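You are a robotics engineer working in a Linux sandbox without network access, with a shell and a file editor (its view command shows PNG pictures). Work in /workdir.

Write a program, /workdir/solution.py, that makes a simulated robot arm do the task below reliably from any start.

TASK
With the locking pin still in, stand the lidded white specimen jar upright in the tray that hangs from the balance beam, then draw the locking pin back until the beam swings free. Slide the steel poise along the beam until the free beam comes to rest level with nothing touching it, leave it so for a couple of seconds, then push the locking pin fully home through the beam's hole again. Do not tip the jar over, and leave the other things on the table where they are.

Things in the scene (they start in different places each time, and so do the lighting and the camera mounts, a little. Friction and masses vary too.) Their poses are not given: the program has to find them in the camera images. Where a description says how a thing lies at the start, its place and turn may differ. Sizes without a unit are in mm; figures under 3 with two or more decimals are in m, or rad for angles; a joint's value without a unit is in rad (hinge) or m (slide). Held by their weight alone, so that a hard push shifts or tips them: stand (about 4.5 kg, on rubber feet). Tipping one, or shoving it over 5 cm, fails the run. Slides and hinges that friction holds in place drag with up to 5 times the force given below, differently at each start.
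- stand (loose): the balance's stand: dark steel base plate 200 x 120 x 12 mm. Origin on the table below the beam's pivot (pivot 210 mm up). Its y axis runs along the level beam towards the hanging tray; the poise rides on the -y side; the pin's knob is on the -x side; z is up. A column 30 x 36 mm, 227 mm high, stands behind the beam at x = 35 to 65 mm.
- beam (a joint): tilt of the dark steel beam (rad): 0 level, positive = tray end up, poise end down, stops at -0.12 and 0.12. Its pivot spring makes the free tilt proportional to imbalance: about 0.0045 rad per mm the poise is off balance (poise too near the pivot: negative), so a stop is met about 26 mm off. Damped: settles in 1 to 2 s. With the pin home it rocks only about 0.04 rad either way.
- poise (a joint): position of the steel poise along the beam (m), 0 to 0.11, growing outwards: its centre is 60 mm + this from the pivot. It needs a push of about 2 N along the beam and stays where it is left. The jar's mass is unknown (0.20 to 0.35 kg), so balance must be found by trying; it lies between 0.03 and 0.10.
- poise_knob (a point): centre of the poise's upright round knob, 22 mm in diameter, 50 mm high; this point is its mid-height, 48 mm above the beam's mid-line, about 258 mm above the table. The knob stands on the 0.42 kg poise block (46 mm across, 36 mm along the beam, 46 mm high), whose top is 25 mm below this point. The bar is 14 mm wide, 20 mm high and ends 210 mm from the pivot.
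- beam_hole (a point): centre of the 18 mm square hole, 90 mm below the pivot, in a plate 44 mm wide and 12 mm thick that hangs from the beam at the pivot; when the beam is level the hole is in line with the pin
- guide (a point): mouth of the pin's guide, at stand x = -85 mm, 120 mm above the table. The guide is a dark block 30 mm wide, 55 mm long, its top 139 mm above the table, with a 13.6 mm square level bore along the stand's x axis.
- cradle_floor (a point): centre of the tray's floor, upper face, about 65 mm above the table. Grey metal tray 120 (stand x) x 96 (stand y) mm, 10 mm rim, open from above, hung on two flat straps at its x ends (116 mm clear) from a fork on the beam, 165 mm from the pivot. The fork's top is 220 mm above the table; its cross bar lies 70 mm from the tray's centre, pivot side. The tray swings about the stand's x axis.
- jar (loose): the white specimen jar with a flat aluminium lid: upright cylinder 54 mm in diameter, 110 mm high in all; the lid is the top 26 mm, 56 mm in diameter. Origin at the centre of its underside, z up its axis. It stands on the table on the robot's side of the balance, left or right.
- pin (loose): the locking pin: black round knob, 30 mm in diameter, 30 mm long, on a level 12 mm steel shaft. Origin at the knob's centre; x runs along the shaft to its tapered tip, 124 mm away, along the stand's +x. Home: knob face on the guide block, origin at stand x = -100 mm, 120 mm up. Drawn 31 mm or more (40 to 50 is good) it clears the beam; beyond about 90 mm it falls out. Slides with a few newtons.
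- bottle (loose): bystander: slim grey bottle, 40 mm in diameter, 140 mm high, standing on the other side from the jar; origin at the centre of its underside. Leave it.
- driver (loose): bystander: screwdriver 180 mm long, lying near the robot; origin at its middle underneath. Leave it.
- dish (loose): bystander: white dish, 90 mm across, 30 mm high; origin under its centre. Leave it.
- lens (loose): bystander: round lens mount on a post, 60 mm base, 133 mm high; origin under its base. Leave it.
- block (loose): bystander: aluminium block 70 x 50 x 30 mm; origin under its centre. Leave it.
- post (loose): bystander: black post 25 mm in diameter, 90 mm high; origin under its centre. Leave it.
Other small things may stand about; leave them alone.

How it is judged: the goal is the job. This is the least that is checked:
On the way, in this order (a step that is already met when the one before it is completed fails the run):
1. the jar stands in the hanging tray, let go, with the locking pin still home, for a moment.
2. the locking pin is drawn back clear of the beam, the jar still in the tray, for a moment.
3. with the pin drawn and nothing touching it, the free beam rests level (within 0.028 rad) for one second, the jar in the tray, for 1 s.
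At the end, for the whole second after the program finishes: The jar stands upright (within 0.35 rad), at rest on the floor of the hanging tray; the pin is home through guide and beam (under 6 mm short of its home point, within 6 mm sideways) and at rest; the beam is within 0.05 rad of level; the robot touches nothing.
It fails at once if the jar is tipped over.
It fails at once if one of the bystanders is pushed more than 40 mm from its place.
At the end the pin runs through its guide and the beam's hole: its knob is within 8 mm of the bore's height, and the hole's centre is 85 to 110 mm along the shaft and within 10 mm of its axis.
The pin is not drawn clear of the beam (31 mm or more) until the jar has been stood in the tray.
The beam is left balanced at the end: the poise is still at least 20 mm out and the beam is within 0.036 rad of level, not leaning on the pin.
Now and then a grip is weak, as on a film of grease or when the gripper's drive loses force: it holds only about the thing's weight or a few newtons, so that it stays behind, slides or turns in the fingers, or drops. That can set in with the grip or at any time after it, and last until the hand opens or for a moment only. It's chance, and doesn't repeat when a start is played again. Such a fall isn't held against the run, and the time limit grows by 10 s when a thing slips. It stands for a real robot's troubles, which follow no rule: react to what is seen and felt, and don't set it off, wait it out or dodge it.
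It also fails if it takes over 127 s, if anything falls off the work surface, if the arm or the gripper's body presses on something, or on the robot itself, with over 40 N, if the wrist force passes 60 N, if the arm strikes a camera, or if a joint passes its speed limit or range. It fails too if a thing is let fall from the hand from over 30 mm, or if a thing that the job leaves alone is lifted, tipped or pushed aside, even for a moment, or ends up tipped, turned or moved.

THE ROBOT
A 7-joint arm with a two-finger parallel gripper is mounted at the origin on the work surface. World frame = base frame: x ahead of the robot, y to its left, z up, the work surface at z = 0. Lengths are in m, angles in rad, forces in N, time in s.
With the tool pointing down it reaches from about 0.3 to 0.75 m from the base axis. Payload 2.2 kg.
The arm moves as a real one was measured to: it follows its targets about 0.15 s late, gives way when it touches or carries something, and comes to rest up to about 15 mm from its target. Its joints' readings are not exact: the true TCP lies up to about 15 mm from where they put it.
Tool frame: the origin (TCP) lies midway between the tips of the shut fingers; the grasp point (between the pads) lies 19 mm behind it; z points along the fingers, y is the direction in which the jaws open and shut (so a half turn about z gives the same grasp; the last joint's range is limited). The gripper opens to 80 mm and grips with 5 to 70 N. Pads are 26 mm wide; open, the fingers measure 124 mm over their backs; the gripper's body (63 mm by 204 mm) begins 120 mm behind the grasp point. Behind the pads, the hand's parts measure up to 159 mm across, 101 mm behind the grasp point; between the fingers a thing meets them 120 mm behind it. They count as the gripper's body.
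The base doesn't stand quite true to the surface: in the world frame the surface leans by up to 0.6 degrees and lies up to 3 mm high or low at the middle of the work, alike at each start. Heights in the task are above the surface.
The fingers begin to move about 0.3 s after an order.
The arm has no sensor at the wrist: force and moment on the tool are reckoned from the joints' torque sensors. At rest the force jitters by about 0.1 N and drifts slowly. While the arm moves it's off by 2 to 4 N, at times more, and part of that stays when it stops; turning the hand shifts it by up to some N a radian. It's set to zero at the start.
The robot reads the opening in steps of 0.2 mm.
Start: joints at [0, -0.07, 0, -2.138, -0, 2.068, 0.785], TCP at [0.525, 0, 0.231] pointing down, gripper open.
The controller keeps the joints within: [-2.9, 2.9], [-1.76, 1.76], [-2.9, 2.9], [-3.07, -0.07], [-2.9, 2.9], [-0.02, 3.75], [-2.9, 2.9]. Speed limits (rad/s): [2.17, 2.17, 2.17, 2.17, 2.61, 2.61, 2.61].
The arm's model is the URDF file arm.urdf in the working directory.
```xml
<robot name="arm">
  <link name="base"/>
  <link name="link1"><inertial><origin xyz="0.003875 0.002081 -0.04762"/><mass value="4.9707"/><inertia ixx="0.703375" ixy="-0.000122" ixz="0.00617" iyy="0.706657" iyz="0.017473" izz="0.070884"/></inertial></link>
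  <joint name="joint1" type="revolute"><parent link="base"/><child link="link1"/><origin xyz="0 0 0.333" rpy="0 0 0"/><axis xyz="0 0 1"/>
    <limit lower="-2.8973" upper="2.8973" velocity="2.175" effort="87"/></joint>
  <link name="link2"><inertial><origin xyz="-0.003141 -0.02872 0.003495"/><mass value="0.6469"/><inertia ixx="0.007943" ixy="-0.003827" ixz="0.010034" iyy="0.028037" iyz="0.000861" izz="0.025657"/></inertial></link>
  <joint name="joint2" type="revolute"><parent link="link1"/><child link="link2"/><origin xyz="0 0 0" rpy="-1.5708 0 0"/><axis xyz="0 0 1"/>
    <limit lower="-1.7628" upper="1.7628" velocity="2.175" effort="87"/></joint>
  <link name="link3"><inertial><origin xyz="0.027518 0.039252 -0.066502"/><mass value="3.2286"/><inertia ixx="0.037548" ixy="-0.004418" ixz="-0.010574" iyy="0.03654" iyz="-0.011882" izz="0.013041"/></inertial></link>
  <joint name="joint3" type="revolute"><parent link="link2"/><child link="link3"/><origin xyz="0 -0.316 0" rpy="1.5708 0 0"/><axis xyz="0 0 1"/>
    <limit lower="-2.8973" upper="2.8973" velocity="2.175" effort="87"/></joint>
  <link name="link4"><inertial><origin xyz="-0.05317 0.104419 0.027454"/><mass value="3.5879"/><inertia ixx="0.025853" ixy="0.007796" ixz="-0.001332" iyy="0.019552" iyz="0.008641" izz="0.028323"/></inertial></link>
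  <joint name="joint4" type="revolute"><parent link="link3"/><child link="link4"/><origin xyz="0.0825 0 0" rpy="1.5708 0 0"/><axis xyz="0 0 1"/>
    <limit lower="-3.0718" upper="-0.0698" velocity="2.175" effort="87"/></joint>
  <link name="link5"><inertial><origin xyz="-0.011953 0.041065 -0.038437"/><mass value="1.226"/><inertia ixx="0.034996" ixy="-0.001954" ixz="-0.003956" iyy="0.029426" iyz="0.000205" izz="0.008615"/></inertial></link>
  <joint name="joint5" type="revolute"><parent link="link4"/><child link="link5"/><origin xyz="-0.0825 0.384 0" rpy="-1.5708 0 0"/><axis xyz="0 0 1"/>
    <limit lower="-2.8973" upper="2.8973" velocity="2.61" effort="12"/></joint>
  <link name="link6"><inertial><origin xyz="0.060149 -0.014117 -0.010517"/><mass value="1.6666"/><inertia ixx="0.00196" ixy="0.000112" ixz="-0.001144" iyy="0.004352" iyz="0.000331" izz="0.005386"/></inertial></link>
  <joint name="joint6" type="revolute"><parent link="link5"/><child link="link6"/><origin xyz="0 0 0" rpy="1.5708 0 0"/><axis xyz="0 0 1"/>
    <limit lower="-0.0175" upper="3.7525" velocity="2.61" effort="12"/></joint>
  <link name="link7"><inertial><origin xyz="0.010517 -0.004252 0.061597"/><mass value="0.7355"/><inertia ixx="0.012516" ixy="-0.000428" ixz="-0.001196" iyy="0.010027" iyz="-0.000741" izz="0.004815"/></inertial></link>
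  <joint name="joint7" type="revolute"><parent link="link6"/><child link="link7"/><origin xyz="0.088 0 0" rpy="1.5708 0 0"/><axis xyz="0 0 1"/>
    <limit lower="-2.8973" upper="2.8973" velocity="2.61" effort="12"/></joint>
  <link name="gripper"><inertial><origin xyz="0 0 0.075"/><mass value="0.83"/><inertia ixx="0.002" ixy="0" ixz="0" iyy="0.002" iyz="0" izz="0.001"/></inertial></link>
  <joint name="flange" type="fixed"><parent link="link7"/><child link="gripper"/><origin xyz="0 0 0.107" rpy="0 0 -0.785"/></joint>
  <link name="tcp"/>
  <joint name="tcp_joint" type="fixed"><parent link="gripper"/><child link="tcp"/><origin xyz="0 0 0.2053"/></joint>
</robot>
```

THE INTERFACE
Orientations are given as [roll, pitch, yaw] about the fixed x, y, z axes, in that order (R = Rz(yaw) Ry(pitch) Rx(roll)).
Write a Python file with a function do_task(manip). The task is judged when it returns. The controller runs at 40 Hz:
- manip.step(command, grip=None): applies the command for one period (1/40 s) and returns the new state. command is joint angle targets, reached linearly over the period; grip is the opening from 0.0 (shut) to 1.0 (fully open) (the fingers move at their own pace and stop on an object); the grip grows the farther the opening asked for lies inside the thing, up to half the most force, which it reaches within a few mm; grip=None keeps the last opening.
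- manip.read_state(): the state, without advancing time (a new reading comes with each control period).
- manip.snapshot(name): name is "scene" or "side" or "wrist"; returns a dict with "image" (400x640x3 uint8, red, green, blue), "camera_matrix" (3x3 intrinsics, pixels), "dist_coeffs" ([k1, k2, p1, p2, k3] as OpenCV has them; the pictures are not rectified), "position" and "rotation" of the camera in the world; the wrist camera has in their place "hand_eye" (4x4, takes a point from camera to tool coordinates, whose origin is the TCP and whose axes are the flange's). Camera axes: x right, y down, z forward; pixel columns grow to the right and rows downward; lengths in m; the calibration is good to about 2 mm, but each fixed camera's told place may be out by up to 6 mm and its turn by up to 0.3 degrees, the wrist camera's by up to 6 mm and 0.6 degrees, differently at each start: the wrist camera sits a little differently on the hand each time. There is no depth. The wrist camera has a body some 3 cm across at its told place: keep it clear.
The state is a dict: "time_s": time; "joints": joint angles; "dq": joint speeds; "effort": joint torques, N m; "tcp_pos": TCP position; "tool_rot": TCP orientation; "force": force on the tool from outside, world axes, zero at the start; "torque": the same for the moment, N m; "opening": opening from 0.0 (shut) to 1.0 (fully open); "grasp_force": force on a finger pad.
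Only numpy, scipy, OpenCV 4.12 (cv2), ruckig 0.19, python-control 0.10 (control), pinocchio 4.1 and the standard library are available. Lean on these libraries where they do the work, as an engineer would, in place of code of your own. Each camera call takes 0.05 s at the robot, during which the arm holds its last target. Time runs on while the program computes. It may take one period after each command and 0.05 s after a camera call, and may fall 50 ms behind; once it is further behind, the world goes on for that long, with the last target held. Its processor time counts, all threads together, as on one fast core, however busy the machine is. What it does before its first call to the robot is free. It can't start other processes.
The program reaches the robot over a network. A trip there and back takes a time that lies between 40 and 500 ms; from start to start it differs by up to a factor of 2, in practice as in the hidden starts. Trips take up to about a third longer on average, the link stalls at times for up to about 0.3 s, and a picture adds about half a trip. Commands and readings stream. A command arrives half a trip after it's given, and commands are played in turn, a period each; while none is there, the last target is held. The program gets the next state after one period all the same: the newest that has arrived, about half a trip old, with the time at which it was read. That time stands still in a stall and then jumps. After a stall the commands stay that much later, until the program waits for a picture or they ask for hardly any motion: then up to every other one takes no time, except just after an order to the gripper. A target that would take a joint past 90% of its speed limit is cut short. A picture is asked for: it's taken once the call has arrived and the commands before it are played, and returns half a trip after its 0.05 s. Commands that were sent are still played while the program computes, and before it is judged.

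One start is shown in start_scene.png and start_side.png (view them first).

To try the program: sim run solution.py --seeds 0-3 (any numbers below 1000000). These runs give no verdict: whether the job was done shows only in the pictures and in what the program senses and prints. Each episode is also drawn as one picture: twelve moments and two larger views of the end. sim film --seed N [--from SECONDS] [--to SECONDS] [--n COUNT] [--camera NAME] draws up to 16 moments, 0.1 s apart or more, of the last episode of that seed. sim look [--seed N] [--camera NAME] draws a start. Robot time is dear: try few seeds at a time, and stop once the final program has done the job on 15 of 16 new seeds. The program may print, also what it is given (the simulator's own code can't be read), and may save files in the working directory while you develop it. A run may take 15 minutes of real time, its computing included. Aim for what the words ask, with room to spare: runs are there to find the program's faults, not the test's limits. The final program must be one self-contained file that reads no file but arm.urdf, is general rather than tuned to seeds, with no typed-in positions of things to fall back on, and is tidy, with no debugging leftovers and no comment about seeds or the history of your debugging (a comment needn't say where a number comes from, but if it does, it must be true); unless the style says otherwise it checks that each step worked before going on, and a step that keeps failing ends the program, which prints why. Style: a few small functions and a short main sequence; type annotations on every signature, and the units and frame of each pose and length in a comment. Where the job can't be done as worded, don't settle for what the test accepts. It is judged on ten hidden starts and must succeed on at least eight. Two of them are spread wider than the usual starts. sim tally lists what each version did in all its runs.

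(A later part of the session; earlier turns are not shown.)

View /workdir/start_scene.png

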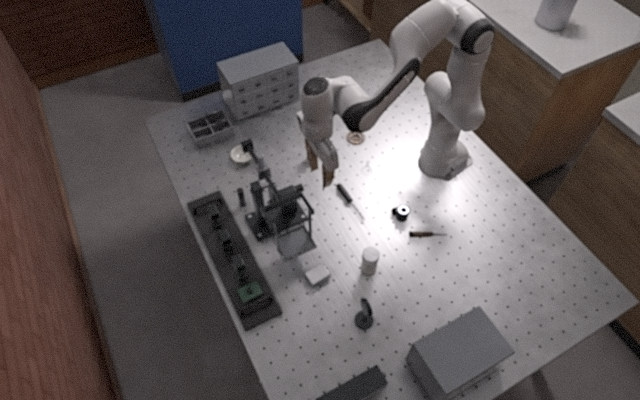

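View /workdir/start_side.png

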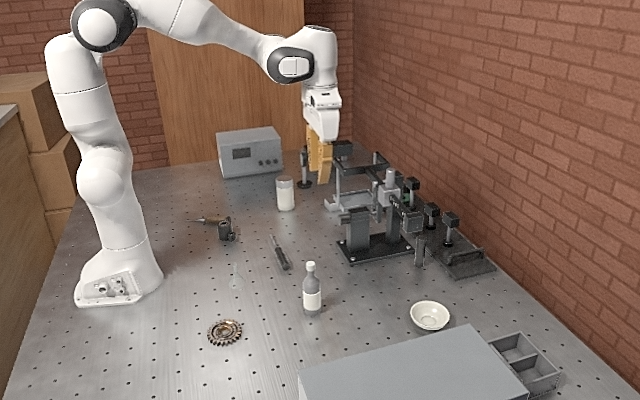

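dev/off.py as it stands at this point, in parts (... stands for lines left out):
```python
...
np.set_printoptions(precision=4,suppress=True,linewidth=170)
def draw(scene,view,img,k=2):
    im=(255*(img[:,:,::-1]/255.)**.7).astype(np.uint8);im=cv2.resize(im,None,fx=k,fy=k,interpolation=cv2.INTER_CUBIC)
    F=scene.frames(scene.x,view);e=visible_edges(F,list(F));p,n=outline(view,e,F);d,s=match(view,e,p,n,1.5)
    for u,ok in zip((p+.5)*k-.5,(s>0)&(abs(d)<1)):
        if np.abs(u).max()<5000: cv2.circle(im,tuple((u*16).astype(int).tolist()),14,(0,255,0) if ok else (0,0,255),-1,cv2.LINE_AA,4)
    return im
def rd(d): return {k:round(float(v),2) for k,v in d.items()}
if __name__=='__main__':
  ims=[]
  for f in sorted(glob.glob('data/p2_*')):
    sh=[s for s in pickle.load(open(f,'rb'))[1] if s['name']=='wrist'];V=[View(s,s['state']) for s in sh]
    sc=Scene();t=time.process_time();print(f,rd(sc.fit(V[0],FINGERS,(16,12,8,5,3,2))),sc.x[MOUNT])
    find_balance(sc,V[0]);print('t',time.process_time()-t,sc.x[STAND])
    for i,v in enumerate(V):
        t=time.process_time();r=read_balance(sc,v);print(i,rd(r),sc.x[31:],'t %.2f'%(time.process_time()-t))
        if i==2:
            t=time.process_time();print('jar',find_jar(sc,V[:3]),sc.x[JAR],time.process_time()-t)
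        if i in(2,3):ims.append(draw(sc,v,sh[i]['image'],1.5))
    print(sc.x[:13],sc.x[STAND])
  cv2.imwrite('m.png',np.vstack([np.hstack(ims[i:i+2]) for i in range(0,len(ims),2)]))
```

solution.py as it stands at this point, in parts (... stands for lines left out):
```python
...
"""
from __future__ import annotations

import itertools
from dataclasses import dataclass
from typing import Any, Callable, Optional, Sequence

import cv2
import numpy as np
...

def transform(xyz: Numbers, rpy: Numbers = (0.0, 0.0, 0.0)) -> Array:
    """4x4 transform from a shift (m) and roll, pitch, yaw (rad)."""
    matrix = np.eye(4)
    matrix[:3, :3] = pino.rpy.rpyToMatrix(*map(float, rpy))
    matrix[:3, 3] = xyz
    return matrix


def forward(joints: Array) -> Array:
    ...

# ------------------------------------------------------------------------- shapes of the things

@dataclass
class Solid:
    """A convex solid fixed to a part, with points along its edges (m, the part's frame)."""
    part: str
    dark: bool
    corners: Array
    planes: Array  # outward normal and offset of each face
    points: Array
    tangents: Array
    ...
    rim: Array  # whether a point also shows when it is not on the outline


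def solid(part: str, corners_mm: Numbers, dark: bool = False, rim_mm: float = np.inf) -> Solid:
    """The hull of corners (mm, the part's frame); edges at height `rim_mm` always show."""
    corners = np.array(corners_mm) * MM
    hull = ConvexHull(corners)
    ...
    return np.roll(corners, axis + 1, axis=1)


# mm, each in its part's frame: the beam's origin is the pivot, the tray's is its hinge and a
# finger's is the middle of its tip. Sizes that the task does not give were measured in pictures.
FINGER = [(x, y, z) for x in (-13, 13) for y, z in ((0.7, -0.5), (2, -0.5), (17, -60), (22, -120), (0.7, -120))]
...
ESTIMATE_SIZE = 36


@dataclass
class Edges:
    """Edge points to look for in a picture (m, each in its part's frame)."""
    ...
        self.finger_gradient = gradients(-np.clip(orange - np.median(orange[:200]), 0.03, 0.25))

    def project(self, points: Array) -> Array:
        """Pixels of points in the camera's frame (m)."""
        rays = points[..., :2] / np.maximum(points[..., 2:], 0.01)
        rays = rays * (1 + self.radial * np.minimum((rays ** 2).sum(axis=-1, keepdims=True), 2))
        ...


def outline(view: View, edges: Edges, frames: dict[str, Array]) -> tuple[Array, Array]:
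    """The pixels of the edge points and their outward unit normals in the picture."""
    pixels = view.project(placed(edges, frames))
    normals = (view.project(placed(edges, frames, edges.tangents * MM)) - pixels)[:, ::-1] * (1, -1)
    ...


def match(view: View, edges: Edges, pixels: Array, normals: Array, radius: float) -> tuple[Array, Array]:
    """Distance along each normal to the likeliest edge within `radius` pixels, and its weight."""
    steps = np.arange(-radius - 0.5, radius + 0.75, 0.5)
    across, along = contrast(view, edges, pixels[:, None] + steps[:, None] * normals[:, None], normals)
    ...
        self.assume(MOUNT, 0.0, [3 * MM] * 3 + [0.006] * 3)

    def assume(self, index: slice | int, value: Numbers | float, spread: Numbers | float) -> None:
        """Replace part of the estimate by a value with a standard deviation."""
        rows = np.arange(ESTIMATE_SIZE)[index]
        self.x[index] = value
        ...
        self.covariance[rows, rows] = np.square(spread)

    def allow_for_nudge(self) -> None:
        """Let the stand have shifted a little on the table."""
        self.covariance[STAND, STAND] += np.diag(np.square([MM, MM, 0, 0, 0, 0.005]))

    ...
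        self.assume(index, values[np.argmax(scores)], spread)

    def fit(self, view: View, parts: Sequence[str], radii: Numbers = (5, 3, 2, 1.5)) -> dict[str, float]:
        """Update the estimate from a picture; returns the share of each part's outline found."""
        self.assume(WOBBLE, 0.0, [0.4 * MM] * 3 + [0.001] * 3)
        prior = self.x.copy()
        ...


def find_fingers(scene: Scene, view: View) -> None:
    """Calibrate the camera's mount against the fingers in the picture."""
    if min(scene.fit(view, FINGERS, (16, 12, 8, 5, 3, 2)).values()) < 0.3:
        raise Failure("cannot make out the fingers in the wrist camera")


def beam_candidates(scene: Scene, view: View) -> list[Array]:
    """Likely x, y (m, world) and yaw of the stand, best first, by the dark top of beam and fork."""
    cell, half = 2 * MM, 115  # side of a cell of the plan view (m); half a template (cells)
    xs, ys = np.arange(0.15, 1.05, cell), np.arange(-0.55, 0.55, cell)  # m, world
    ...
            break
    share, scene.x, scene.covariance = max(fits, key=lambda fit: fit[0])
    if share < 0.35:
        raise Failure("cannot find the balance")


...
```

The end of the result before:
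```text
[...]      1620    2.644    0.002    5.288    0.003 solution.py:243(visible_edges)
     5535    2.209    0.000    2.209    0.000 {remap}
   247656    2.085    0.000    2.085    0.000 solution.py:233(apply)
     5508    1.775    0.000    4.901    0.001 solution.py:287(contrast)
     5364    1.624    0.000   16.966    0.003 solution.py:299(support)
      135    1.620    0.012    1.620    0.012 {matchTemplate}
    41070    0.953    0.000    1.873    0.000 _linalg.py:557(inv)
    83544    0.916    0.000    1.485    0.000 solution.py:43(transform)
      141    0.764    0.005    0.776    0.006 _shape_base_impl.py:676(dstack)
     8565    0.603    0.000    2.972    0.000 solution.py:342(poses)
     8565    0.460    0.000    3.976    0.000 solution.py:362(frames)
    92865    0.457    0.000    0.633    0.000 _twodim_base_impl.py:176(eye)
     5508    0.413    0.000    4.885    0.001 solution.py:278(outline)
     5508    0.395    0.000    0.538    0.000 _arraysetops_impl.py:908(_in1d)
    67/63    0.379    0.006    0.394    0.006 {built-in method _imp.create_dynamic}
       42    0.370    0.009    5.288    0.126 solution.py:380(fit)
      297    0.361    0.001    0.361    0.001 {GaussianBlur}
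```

```bash
cd /workdir; python - <<'E'
s=open('solution.py').read()
head=s[:s.index('# mm, each in its part')]
head=head.replace('''    part: str
    dark: bool
    corners''','''    part: int
    dark: bool
    corners''').replace("def solid(part: str,","def solid(part: int,").replace("import itertools\nfrom dataclasses import dataclass\n","import itertools\nfrom dataclasses import dataclass\nfrom enum import IntEnum\n")
head=head.replace('''@dataclass
class Solid:''','''class Part(IntEnum):
    """The rigid parts that the wrist camera sees."""
    STAND, BEAM, POISE, TRAY, PIN, JAR, FINGER_A, FINGER_B = range(8)


@dataclass
class Solid:''').replace("    part: int\n","    part: Part\n").replace("def solid(part: int","def solid(part: Part")
head=head.replace('''    matrix = np.eye(4)
    matrix[:3, :3] = pino.rpy.rpyToMatrix(*map(float, rpy))
    matrix[:3, 3] = xyz
    return matrix
''','''    return pino.SE3(pino.rpy.rpyToMatrix(*map(float, rpy)), np.array(xyz, float)).homogeneous


def pose_of(matrix: Array) -> Array:
    """x, y, z (m) and roll, pitch, yaw (rad) of a 4x4 transform."""
    return np.r_[matrix[:3, 3], pino.rpy.matrixToRpy(matrix[:3, :3])]


def apply(matrix: Array, points: Array) -> Array:
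    """Points (m) moved by a 4x4 transform."""
    return points @ matrix[:3, :3].T + matrix[:3, 3]
''')
open('dev/head.py','w').write(head)
E
cat > dev/body.py <<'E'
# mm, each in its part's frame: the beam's origin is the pivot, the tray's is its hinge and a
# finger's is the middle of its tip. Sizes that the task does not give were measured in pictures.
FINGER_PROFILE = ((0.1, 0), (1.6, 0), (12.5, -20), (19, -33), (25, -48), (29.3, -60), (33.7, -78),
                  (37, -95), (40, -122), (0.1, -122))  # y, z
FINGER = np.array([(x, y, z) for x in (-13, 13) for y, z in FINGER_PROFILE])
SOLIDS = [
    solid(Part.STAND, box((-105, 95), (-60, 60), (1, 11)), dark=True),
    solid(Part.STAND, box((35, 65), (-18, 18), (12, 231.5)), dark=True),
    solid(Part.STAND, box((-85, -30), (-15, 15), (12, 139)), dark=True),
    solid(Part.STAND, cylinder(8, (-16, 35), axis=0) + (0, 0, 210)),
    solid(Part.BEAM, box((-7, 7), (-190, 83), (-10, 10)), dark=True),
    solid(Part.BEAM, box((-72, 72), (83, 95), (-10, 10)), dark=True),
    solid(Part.BEAM, box((-72, -64), (95, 175), (-10, 10)), dark=True),
    solid(Part.BEAM, box((64, 72), (95, 175), (-10, 10)), dark=True),
    solid(Part.BEAM, box((-20, 20), (-210, -190), (-20, 20)), dark=True),
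    solid(Part.BEAM, box((-6, 6), (-22, 22), (-113, -10)), dark=True),
    solid(Part.POISE, box((-22.7, 22.7), (-17.7, 17.7), (-22.7, 22.7)), rim_mm=22.7),
    solid(Part.POISE, cylinder(11, (23, 73)), rim_mm=73),
    solid(Part.TRAY, box((-60, 60), (-48, 48), (-149, -145))),
    solid(Part.TRAY, box((-62, -58), (-9, 9), (-145, 6))),
    solid(Part.TRAY, box((58, 62), (-9, 9), (-145, 6))),
    solid(Part.PIN, cylinder(15, (-15, 15), axis=0), dark=True),
    solid(Part.JAR, cylinder(27, (0, 84))),
    solid(Part.JAR, cylinder(28, (84, 110)), rim_mm=110),
    solid(Part.FINGER_A, FINGER),
    solid(Part.FINGER_B, FINGER * (1, -1, 1)),
]
FINGERS = [Part.FINGER_A, Part.FINGER_B]
BALANCE = [Part.STAND, Part.BEAM, Part.POISE, Part.TRAY, Part.PIN]

PIVOT = (0.0, 0.0, 0.210)  # m, stand frame
PIN_HOME = np.array([-0.100, 0.0, 0.120])  # m, stand frame: the knob's centre
POISE_ZERO = 0.060  # m from the pivot to the poise at the start of its travel
TRAY_ARM = 0.165  # m from the pivot to the tray's hinge
TRAY_DROP = 0.145  # m from the tray's hinge down to its floor
TILT_STOP = 0.12  # rad
TILT_LOCKED = 0.06  # rad that the beam leans on the pin, the pin's own play included
TILT_PER_METRE = 4.5  # rad of free tilt per m that the poise is off balance


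def poise_frame(tilt: float, poise: float) -> Array:
    """4x4 pose (m, stand frame) of the poise block's centre."""
    return transform(PIVOT, (tilt, 0, 0)) @ transform((0, -POISE_ZERO - poise, 0))


def tray_frame(tilt: float, swing: float) -> Array:
    """4x4 pose (m, stand frame) of the tray's hinge."""
    return transform(PIVOT, (tilt, 0, 0)) @ transform((0, TRAY_ARM, 0), (swing - tilt, 0, 0))


# ------------------------------------------------------------------------ outlines in a picture
# `frames` is always the stack of the parts' 4x4 poses in the camera's frame (m).

@dataclass
class Edges:
    """Edge points to look for in a picture, with their directions (m, each in its part's frame)."""
    parts: Array
    points: Array
    tangents: Array
    outward: Array
    dark: Array

    def placed(self, frames: Array, offset: Array | float = 0.0) -> Array:
        """The points, moved by `offset` (m, their parts' frames), in the camera's frame."""
        own = frames[self.parts]
        return np.einsum("nij,nj->ni", own[:, :3, :3], self.points + offset) + own[:, :3, 3]


class View:
    """A wrist picture and its relative gradients, with the arm's readings at the time."""

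    def __init__(self, shot: Reading, reading: Reading) -> None:
        self.matrix, self.radial = np.array(shot["camera_matrix"], np.float32), float(shot["dist_coeffs"][0])
        self.hand_eye = np.array(shot["hand_eye"])  # camera to tool, m
        self.joints, self.opening = np.array(reading["joints"]), reading["opening"] * FULL_OPENING
        # Blue weighs most, which sets the orange fingers off against the grey table.
        self.grey = cv2.GaussianBlur(shot["image"] @ np.float32([0.2, 0.35, 0.45]), (0, 0), 0.8)
        level = 8 * (cv2.blur(self.grey, (7, 7)) + 40)
        self.gradient = cv2.merge([cv2.Sobel(self.grey, cv2.CV_32F, 1 - k, k) / level for k in (0, 1)])

    def project(self, points: Array) -> Array:
        """Pixels of points in the camera's frame (m)."""
        depth = np.maximum(points[..., 2], 0.01)
        x, y = points[..., 0] / depth, points[..., 1] / depth
        scale = 1 + self.radial * np.minimum(x * x + y * y, 2)
        return np.stack([self.matrix[k, k] * ray * scale + self.matrix[k, 2] for k, ray in enumerate((x, y))], -1)

    def shows(self, pixels: Array) -> Array:
        """Whether each pixel lies inside the picture."""
        rows, columns = self.grey.shape
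        return (np.abs(pixels[..., 0] - columns / 2) < columns / 2 - 3) & (np.abs(pixels[..., 1] - rows / 2) < rows / 2 - 3)


def hidden_by(body: Solid, frame: Array, points: Array) -> Array:
    """Whether a solid at `frame` (camera frame) lies between the camera and each point (m)."""
    corners = apply(frame, body.corners)
    rays, cone = points[:, :2] / points[:, 2:], corners[:, :2] / np.maximum(corners[:, 2:], 0.001)
    near = np.all((rays > cone.min(axis=0) - 0.01) & (rays < cone.max(axis=0) + 0.01), axis=1)
    planes = body.planes @ np.linalg.inv(frame)
    rate = planes[:, :3] @ points[near].T + 1e-12
    crossing = (0.6 * MM - planes[:, 3:]) / rate
    near[near] = np.where(rate < 0, crossing, 0).max(axis=0) < np.where(rate > 0, crossing, 1).min(axis=0).clip(max=1)
    return near


def visible_edges(frames: Array, parts: Sequence[Part], blockers: Sequence[Part] = tuple(Part)) -> Edges:
    """The outline points of `parts` that none of the `blockers` hides."""
    eyes = np.linalg.inv(frames)[:, :, 3]
    rows, owners = [], []
    for index, body in enumerate(SOLIDS):
        if body.part in parts:
            facing = body.faces @ eyes[body.part] > 0
            shown = (facing[:, 0] != facing[:, 1]) | (facing[:, 0] & body.rim)
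            count = shown.sum()
            rows.append((np.full(count, body.part), body.points[shown], body.tangents[shown],
                         body.faces[shown, :, :3].sum(axis=1), np.full(count, body.dark)))
            owners += [index] * count
    columns = [np.concatenate(column) for column in zip(*rows)]
    points, owners = Edges(*columns).placed(frames), np.array(owners)
    seen = points[:, 2] > 0.02
    for index, body in enumerate(SOLIDS):
        if body.part in blockers:
            seen &= ~hidden_by(body, frames[body.part], points) | (owners == index)
    return Edges(*(column[seen] for column in columns))


def outline(view: View, edges: Edges, frames: Array) -> tuple[Array, Array]:
    """The pixels of the edge points and their outward unit normals in the picture."""
    pixels = view.project(edges.placed(frames))
    normals = (view.project(edges.placed(frames, edges.tangents * MM)) - pixels)[:, ::-1] * (1, -1)
    outward = view.project(edges.placed(frames, edges.outward * MM)) - pixels
    normals *= np.where((normals * outward).sum(axis=1, keepdims=True) < 0, -1, 1)
    return pixels, normals / (np.linalg.norm(normals, axis=1, keepdims=True) + 1e-12)


def contrast(view: View, edges: Edges, pixels: Array, normals: Array, interpolation: int) -> tuple[Array, Array]:
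    """Gradient across and along the edge, for a row of pixels per edge point."""
    right, down = cv2.split(cv2.remap(view.gradient, pixels.astype(np.float32), None, interpolation))
    x, y = np.hsplit(normals.astype(np.float32), 2)
    across = right * x + down * y
    wrong_way = np.where(edges.dark, -0.3, -1.0).astype(np.float32)[:, None]  # dark parts are seldom the lighter side
    return np.maximum(across, across * wrong_way), np.abs(right * y - down * x)


def support(view: View, edges: Edges, frames: Array, shifts: Array, faint: float = 0.02) -> Array:
    """How well the picture bears out the edges, for each shift of them (m, camera frame)."""
    if not len(edges.points):
        return np.zeros(len(shifts))
    pixels = view.project(np.float32(edges.placed(frames))[:, None] + np.float32(shifts))
    across, along = contrast(view, edges, pixels, outline(view, edges, frames)[1], cv2.INTER_LINEAR)
    return ((across - 2 * along) / (across + 2 * along + faint)).sum(axis=0)


def match(view: View, edges: Edges, pixels: Array, normals: Array, radius: float) -> tuple[Array, Array]:
    """Distance along each normal to the likeliest edge within `radius` pixels, and its weight."""
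    steps = np.arange(-radius - 0.5, radius + 0.75, 0.5)
    across, along = contrast(view, edges, pixels[:, None] + steps[:, None] * normals[:, None], normals, cv2.INTER_CUBIC)
    left, middle, right = across[:, :-2], across[:, 1:-1], across[:, 2:]
    peaks = (middle > left) & (middle >= right) & (middle > 0.006) & (middle > 1.5 * along[:, 1:-1])
    strength = peaks * middle / (middle + 0.03)
    best = np.arange(len(pixels)), (strength * np.exp(-0.5 * (steps[1:-1] / radius) ** 2)).argmax(axis=1)
    bend = np.maximum(2 * middle[best] - left[best] - right[best], 1e-9)
    fraction = np.clip(0.5 * (right[best] - left[best]) / bend, -0.5, 0.5)
    return steps[1:-1][best[1]] + 0.5 * fraction, strength[best]


# ---------------------------------------------------------------------------------- the estimate

# Its layout. Poses are x, y, z (m), roll, pitch, yaw (rad).
OFFSETS = slice(0, 7)  # true joint angles less their readings
MOUNT = slice(7, 13)  # the camera's pose in its told frame
WOBBLE = slice(13, 19)  # the tool's remaining pose error in one picture, tool frame
STAND = slice(19, 25)  # the stand's pose in the world
JAR = slice(25, 31)  # the jar's pose in the frame of what carries it
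TILT, SWING, POISE, DRAWN, DROOP = range(31, 36)  # beam, tray (rad); poise, pin out, pin down (m)
ESTIMATE_SIZE = 36


class Scene:
    """Where everything is and what the robot's own errors are, with their covariance."""

    def __init__(self) -> None:
        self.x = np.zeros(ESTIMATE_SIZE)
        self.covariance = np.zeros((ESTIMATE_SIZE, ESTIMATE_SIZE))
        self.jar_on = "table"  # or "hand" or "tray"
        self.assume(OFFSETS, 0.0, 0.015)

    def assume(self, index: slice | int, value: Numbers | float, spread: Numbers | float) -> None:
        """Replace part of the estimate by a value with a standard deviation."""
        rows = np.arange(ESTIMATE_SIZE)[index]
        self.x[index] = value
        self.covariance[index, :] = self.covariance[:, index] = 0
        self.covariance[rows, rows] = np.square(spread)

    def allow_for_nudge(self) -> None:
        """Let the stand have shifted a little on the table."""
        self.covariance[STAND, STAND] += np.diag(np.square([MM, MM, 0, 0, 0, 0.005]))

    def frames(self, view: View, x: Optional[Array] = None) -> Array:
        """The parts' 4x4 poses in the camera's frame (m), for the estimate or for `x`."""
        x = self.x if x is None else x
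        mount, wobble, stand, jar = (transform(x[index][:3], x[index][3:]) for index in (MOUNT, WOBBLE, STAND, JAR))
        tool = np.linalg.inv(view.hand_eye @ mount)
        stand = tool @ np.linalg.solve(forward(view.joints + x[OFFSETS]) @ wobble, stand)
        tray = stand @ tray_frame(x[TILT], x[SWING])
        return np.array([
            stand, stand @ transform(PIVOT, (x[TILT], 0, 0)), stand @ poise_frame(x[TILT], x[POISE]), tray,
            stand @ transform(PIN_HOME - (x[DRAWN], 0, x[DROOP])),
            {"table": stand, "hand": tool @ DOWN, "tray": tray}[self.jar_on] @ jar,
            tool @ transform((0, view.opening / 2, 0)), tool @ transform((0, -view.opening / 2, 0))])

    def best_shift(self, view: View, part: Part, shifts: Array) -> Array:
        """The one of the shifts (m, the part's frame) with which the part fits the picture best."""
        frames = self.frames(view)
        scores = support(view, visible_edges(frames, [part]), frames, shifts @ frames[part, :3, :3].T)
        return shifts[scores.argmax()]

    def fit(self, view: View, parts: Sequence[Part], radii: Numbers = (5, 3, 2, 1.5)) -> Array:
        """Update the estimate from a picture; returns the share of each part's outline found."""
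        self.assume(WOBBLE, 0.0, [0.4 * MM] * 3 + [0.001] * 3)
        prior, frames = self.x.copy(), self.frames(view)
        nudged = np.array([self.frames(view, prior + step) for step in np.eye(ESTIMATE_SIZE) * 1e-6])
        motions = ((nudged - frames) / 1e-6)[:, :, :3].reshape(ESTIMATE_SIZE, -1).T
        for k, radius in enumerate(radii):
            frames = self.frames(view)
            if k % 2 == 0:
                edges = visible_edges(frames, parts)
                if not len(edges.points):
                    return np.zeros(len(Part))
            pixels, normals = outline(view, edges, frames)
            distances, strengths = match(view, edges, pixels, normals, radius)
            rows = sensitivities(view, edges, frames, normals) @ motions
            wanted, misses = distances + rows @ (self.x - prior), distances
            for scale in (radius, radius / 2, radius / 3, radius / 3):
                weights = strengths / (1 + (misses / scale) ** 2) ** 2
                information = rows.T @ (rows * weights[:, None])
                covariance = np.linalg.solve(np.eye(ESTIMATE_SIZE) + self.covariance @ information, self.covariance)
                change = covariance @ (rows.T @ (weights * wanted))
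                misses = wanted - rows @ change
            self.x = prior + change
        self.covariance = (covariance + covariance.T) / 2
        found = np.bincount(edges.parts, (strengths > 0) & (np.abs(misses) < 1), len(Part))
        return found / np.maximum(np.bincount(edges.parts, view.shows(pixels), len(Part)), 20)


def sensitivities(view: View, edges: Edges, frames: Array, normals: Array) -> Array:
    """Pixels that each edge point moves along its normal per entry of the top three rows of `frames`."""
    points, count = edges.placed(frames), len(normals)
    pixels = view.project(points)
    slopes = np.stack([((view.project(points + step) - pixels) * normals).sum(axis=1) for step in np.eye(3) * 1e-6], 1)
    table = np.zeros((count, len(Part), 3, 4))
    table[np.arange(count), edges.parts] = slopes[:, :, None] / 1e-6 * np.c_[edges.points, np.ones(count)][:, None]
    return table.reshape(count, -1)


def find_fingers(scene: Scene, view: View) -> None:
    """Calibrate the camera's mount against the fingers in the picture."""
    frames, steps = scene.frames(view), np.arange(-9, 9.1, 0.75) * MM
    shifts = box(steps, steps, steps[4:-4:2])  # m, camera frame
    shift = shifts[support(view, visible_edges(frames, FINGERS, []), frames, shifts).argmax()]
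    scene.assume(MOUNT, (*-shift, 0, 0, 0), [3 * MM] * 3 + [0.006] * 3)
    if scene.fit(view, FINGERS, (4, 3, 2, 1.5))[FINGERS].min() < 0.3:
        raise Failure("cannot make out the fingers in the wrist camera")


def beam_candidates(scene: Scene, view: View) -> list[tuple[float, ...]]:
    """Likely x, y (m, world) and yaw of the stand, best first, by the dark top of beam and fork."""
    cell, half = 3 * MM, 78  # side of a cell of the plan view (m); half a template (cells)
    xs, ys = np.arange(0.15, 1.05, cell), np.arange(-0.55, 0.55, cell)  # m, world
    plane = np.dstack([*np.meshgrid(xs, ys), np.full((len(ys), len(xs)), PIVOT[2])])
    pixels = np.float32(view.project(apply(scene.frames(view)[Part.STAND], plane)))
    plan = cv2.remap(np.log(view.grey + 15), pixels, None, cv2.INTER_LINEAR, borderMode=cv2.BORDER_REPLICATE)
    ridges = np.clip(cv2.morphologyEx(plan, cv2.MORPH_BLACKHAT, np.ones((13, 13))), 0, 0.5)
    candidates = []
    for yaw in np.arange(-0.8, 0.81, 0.05):
        shape = np.zeros((2 * half + 1, 2 * half + 1), np.float32)
        for body in SOLIDS:
            if body.part == Part.BEAM:
                corners = apply(transform((0, 0, 0), (0, 0, yaw)), body.corners)[:, :2] / cell + half
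                cv2.fillConvexPoly(shape, cv2.convexHull(corners.round().astype(np.int32)), 1.0)
        template = cv2.GaussianBlur(shape, (0, 0), 1) - cv2.GaussianBlur(shape, (0, 0), 5)
        _, score, _, (column, row) = cv2.minMaxLoc(cv2.matchTemplate(ridges, template, cv2.TM_CCORR))
        candidates.append((score, xs[column + half], ys[row + half], yaw))
    return [candidate[1:] for candidate in sorted(candidates, reverse=True)]


def find_balance(scene: Scene, view: View) -> None:
    """Find the stand and its beam in a picture from above, while the stand's pose is still zero."""
    start, fits = (scene.x.copy(), scene.covariance.copy()), []
    for x, y, yaw in beam_candidates(scene, view)[:6]:
        scene.x, scene.covariance = start[0].copy(), start[1].copy()
        scene.assume(STAND, (x, y, 0, 0, 0, yaw), (0.03, 0.03, 3 * MM, 0.007, 0.007, 0.05))
        scene.assume(TILT, TILT_LOCKED, 0.03)
        shares = scene.fit(view, [Part.STAND, Part.BEAM], (10, 10, 8, 6, 4, 3, 2, 1.5))
        fits.append((min(shares[Part.STAND], shares[Part.BEAM]), scene.x, scene.covariance))
        if fits[-1][0] > 0.55:
            break
    share, scene.x, scene.covariance = max(fits, key=lambda fit: fit[0])
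    if share < 0.35:
        raise Failure("cannot find the balance")


def find_moving_parts(scene: Scene, view: View) -> None:
    """Search the whole travel of the beam and the poise, for a fit to refine."""
    tilts, scores = np.linspace(-TILT_STOP, TILT_STOP, 25), []
    edges = visible_edges(scene.frames(view), [Part.BEAM])
    for scene.x[TILT] in tilts:
        scores.append(support(view, edges, scene.frames(view), np.zeros((1, 3)))[0])
    scene.assume(TILT, tilts[np.argmax(scores)], 0.02)
    scene.assume(SWING, 0.0, 0.02)
    shifts = box([0.0], scene.x[POISE] - np.arange(0, 0.111, MM), [0.0])
    scene.assume(POISE, scene.x[POISE] - scene.best_shift(view, Part.POISE, shifts)[1], 2 * MM)


def find_pin(scene: Scene, view: View) -> None:
    """Search the whole travel of the pin's knob, for a fit to refine."""
    scene.x[DRAWN] = 0.01
    shifts = box(scene.x[DRAWN] - np.arange(0, 0.090, MM), [0.0], [0.0])
    scene.assume(DRAWN, scene.x[DRAWN] - scene.best_shift(view, Part.PIN, shifts)[0], 2 * MM)
    scene.assume(DROOP, 0.03 * scene.x[DRAWN], MM)


def jar_candidates(scene: Scene, views: list[View]) -> list[Array]:
    """Likely places (m, stand frame) of the upright jar on the robot's side of the balance, best first."""
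    tile, stand = 0.075, transform(scene.x[STAND][:3], scene.x[STAND][3:])
    steps = np.arange(-tile / 2, tile / 2, 3.75 * MM)
    shifts, candidates = box(steps, steps, [0.0]), []
    scene.jar_on = "table"
    for centre in box(np.arange(-0.08, -0.5, -tile), np.arange(-0.6, 0.61, tile), [0.0]):
        x, y, _ = apply(stand, centre)
        if x < 0.25 or abs(y) > 0.42:
            continue
        scene.x[JAR], scores = (*centre, 0, 0, 0), 0
        for view in views:
            frames = scene.frames(view)
            edges = visible_edges(frames, [Part.JAR], [Part.JAR, *FINGERS])
            edges = Edges(*(column[::2] for column in vars(edges).values()))
            scores = scores + support(view, edges, frames, shifts @ frames[Part.STAND, :3, :3].T, faint=0.01)
        candidates.append((scores.max(), centre + shifts[scores.argmax()]))
    candidates.sort(key=lambda candidate: -candidate[0])
    print([(round(float(s), 1), p[:2].round(3)) for s, p in candidates[:4]])
    return [place for _, place in candidates]


E
cat dev/head.py dev/body.py > solution.py
python - <<'E'
s=open('dev/off.py').read()
s=s[:s.index("if __name__")].replace("visible_edges(F,list(F))","visible_edges(F,list(Part))").replace("scene.frames(scene.x,view)","scene.frames(view)")+'''
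if __name__=='__main__':
  ims=[];T=time.process_time
  for f in sorted(glob.glob('data/p2_*')):
    sh=[s for s in pickle.load(open(f,'rb'))[1] if s['name']=='wrist'];t=T();V=[View(s,s['state']) for s in sh];print('view',(T()-t)/9)
    sc=Scene();t=T();find_fingers(sc,V[0]);print(f,sc.x[MOUNT],T()-t)
    t=T();find_balance(sc,V[0]);print('t',T()-t,sc.x[STAND]);find_moving_parts(sc,V[0])
    for i,v in enumerate(V):
        t=T()
        if i>2:find_moving_parts(sc,v);find_pin(sc,v)
        r=sc.fit(v,BALANCE+FINGERS);print(i,r.round(2),sc.x[31:],'t %.2f'%(T()-t))
        if i==2:
            t=T();c=jar_candidates(sc,V[:3]);print(T()-t);sc.assume(JAR,(*c[0],0,0,0),(.004,.004,0,0,0,0));print([sc.fit(v,[Part.JAR],(3,2))[Part.JAR] for v in V[:3]])
        if i in(2,3):ims.append(draw(sc,v,sh[i]['image'],1.5))
    print(sc.x[:13],sc.x[STAND])
  cv2.imwrite('m.png',np.vstack([np.hstack(ims[i:i+2]) for i in range(0,len(ims),2)]))
'''
open('dev/off.py','w').write(s)
E
export OMP_NUM_THREADS=1 OPENBLAS_NUM_THREADS=1; python dev/off.py
```

View /workdir/m.png

```text
view 0.0810702631111111
data/p2_33017.pkl [ 0.0023 -0.0016  0.003   0.0028 -0.0049 -0.0085] 0.9526348969999998
t 0.27031807500000005 [ 0.6563  0.153  -0.0023 -0.0025 -0.0091  0.1056]
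0 [0.73 0.9  0.57 0.68 0.36 0.   0.97 0.94] [0.0544 0.0164 0.0088 0.     0.    ] t 0.07
1 [0.77 0.71 0.   0.57 0.67 0.   0.9  0.77] [0.0542 0.0181 0.0089 0.     0.    ] t 0.07
2 [0.73 0.85 0.   0.92 0.47 0.   0.98 0.73] [0.0523 0.0164 0.0091 0.     0.    ] t 0.07
[(25.7, array([-0.189,  0.011])), (9.8, array([-0.294, -0.458])), (8.9, array([-0.418, -0.105])), (8.8, array([-0.418, -0.503]))]
0.7428773890000002
[np.float64(0.7076923076923077), np.float64(0.65625), np.float64(0.6788990825688074)]
3 [0.73 0.8  0.69 0.51 0.35 0.   0.9  0.95] [0.053  0.0242 0.0089 0.0127 0.0003] t 0.09
4 [0.65 0.68 0.67 0.84 0.65 0.   0.93 0.89] [ 0.0638 -0.0074  0.0088  0.0003  0.0004] t 0.13
5 [0.66 0.7  0.66 0.84 0.65 0.   0.86 0.92] [ 0.0678 -0.0149  0.0081  0.      0.0003] t 0.13
6 [0.64 0.69 0.73 0.68 0.62 0.   0.88 0.86] [ 0.0702 -0.019   0.0078  0.0002  0.0004] t 0.12
7 [0.67 0.68 0.64 0.77 0.65 0.   0.88 0.86] [ 0.0701 -0.0173  0.008   0.0001  0.0003] t 0.13
8 [0.68 0.81 0.61 0.69 0.63 0.   0.92 0.86] [ 0.0559  0.0132  0.0083 -0.0002  0.0001] t 0.13
[-0.0058  0.0006  0.0022 -0.0032  0.0248 -0.0135  0.0144  0.0025 -0.0015  0.0026  0.0033 -0.0062 -0.009 ] [ 0.6579  0.1583 -0.0008  0.0023 -0.0138  0.1003]
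view 0.037630788777777764
data/p2_3762.pkl [ 0.0042 -0.0029 -0.0013  0.0001  0.0021  0.0056] 0.5183846350000003
t 0.3620702290000004 [ 0.6314 -0.0652 -0.0018 -0.0036 -0.0081 -0.1231]
0 [0.69 0.76 0.66 0.68 0.3  0.   0.55 0.92] [0.0616 0.0021 0.0169 0.     0.    ] t 0.07
1 [0.78 0.76 0.3  0.59 0.36 0.   0.82 0.94] [0.0622 0.0007 0.0169 0.     0.    ] t 0.08
2 [0.49 0.94 0.71 0.48 0.76 0.   0.71 0.91] [0.0623 0.0003 0.017  0.     0.    ] t 0.07
[(13.5, array([-0.271, -0.27 ])), (12.4, array([-0.144,  0.45 ])), (9.4, array([-0.267, -0.263])), (8.9, array([-0.189,  0.071]))]
0.671111335
[np.float64(0.0), np.float64(0.9482758620689655), np.float64(0.55)]
3 [0.75 0.76 0.74 0.71 0.74 0.   0.53 0.86] [ 0.0629  0.0021  0.0175 -0.0027 -0.0001] t 0.13
4 [0.59 0.85 0.7  0.85 0.66 0.   0.82 0.88] [ 0.0581  0.0052  0.0185 -0.0003  0.0001] t 0.13
5 [0.57 0.84 0.73 0.82 0.64 0.   0.81 0.94] [ 0.0584  0.0099  0.0185 -0.0007  0.    ] t 0.08
6 [0.57 0.86 0.74 0.85 0.64 0.   0.81 0.94] [ 0.0602  0.0111  0.0184 -0.0007  0.0001] t 0.09
7 [0.65 0.84 0.71 0.82 0.64 0.   0.84 0.94] [ 0.0601  0.0104  0.0186 -0.0008  0.    ] t 0.08
8 [0.64 0.73 0.85 0.56 0.65 0.   0.79 0.92] [ 0.0627  0.0016  0.0164 -0.0001  0.0001] t 0.09
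[-0.0038  0.0009  0.0032 -0.002   0.0239 -0.014   0.0114  0.004  -0.0028 -0.0014  0.001   0.0038  0.0066] [ 0.6317 -0.0628 -0.0009 -0.0028 -0.0136 -0.1292]
view 0.003969463555555682
data/p2_77742.pkl [-0.0023 -0.001   0.0034 -0.0031  0.0002 -0.0002] 0.12241356700000061
t 0.17376097000000001 [ 0.6318 -0.0065 -0.002  -0.0047 -0.008   0.0982]
0 [0.62 0.8  0.59 0.79 0.25 0.   0.69 0.86] [0.0553 0.0053 0.0084 0.     0.    ] t 0.05
1 [0.7  0.7  0.   0.47 0.72 0.   0.88 0.79] [0.0559 0.0038 0.0084 0.     0.    ] t 0.07
2 [0.61 0.83 1.15 0.64 0.48 0.   0.83 0.76] [0.0563 0.0031 0.0082 0.     0.    ] t 0.07
[(29.4, array([-0.204, -0.39 ])), (10.7, array([-0.148,  0.311])), (10.2, array([-0.11 ,  0.292])), (8.9, array([-0.2  ,  0.289]))]
0.7262380409999984
[np.float64(0.7920792079207921), np.float64(0.0), np.float64(0.514018691588785)]
3 [0.7  0.77 0.65 0.78 0.48 0.   0.51 0.86] [0.0579 0.0062 0.0078 0.0044 0.0002] t 0.13
4 [0.56 0.9  0.56 0.82 0.63 0.   0.8  0.82] [ 0.06    0.0214  0.0077 -0.0002  0.0002] t 0.12
5 [0.42 0.91 0.58 0.75 0.67 0.   0.8  0.71] [ 0.0582  0.0269  0.0082 -0.0005  0.0001] t 0.11
6 [0.46 0.91 0.65 0.72 0.67 0.   0.81 0.74] [ 0.0594  0.0286  0.0081 -0.0005  0.0001] t 0.10
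7 [0.49 0.91 0.73 0.76 0.67 0.   0.83 0.67] [ 0.0603  0.0286  0.0081 -0.0006  0.0001] t 0.08
8 [0.42 0.75 0.72 0.75 0.66 0.   0.9  0.65] [ 0.0541  0.0015  0.0067 -0.0005 -0.    ] t 0.08
[-0.0062  0.0085  0.0032  0.0018  0.0234 -0.0141  0.0133 -0.0016 -0.0014  0.0033 -0.0054 -0.0025  0.0009] [ 0.6325 -0.0028 -0.0026 -0.0029 -0.0086  0.0943]
```

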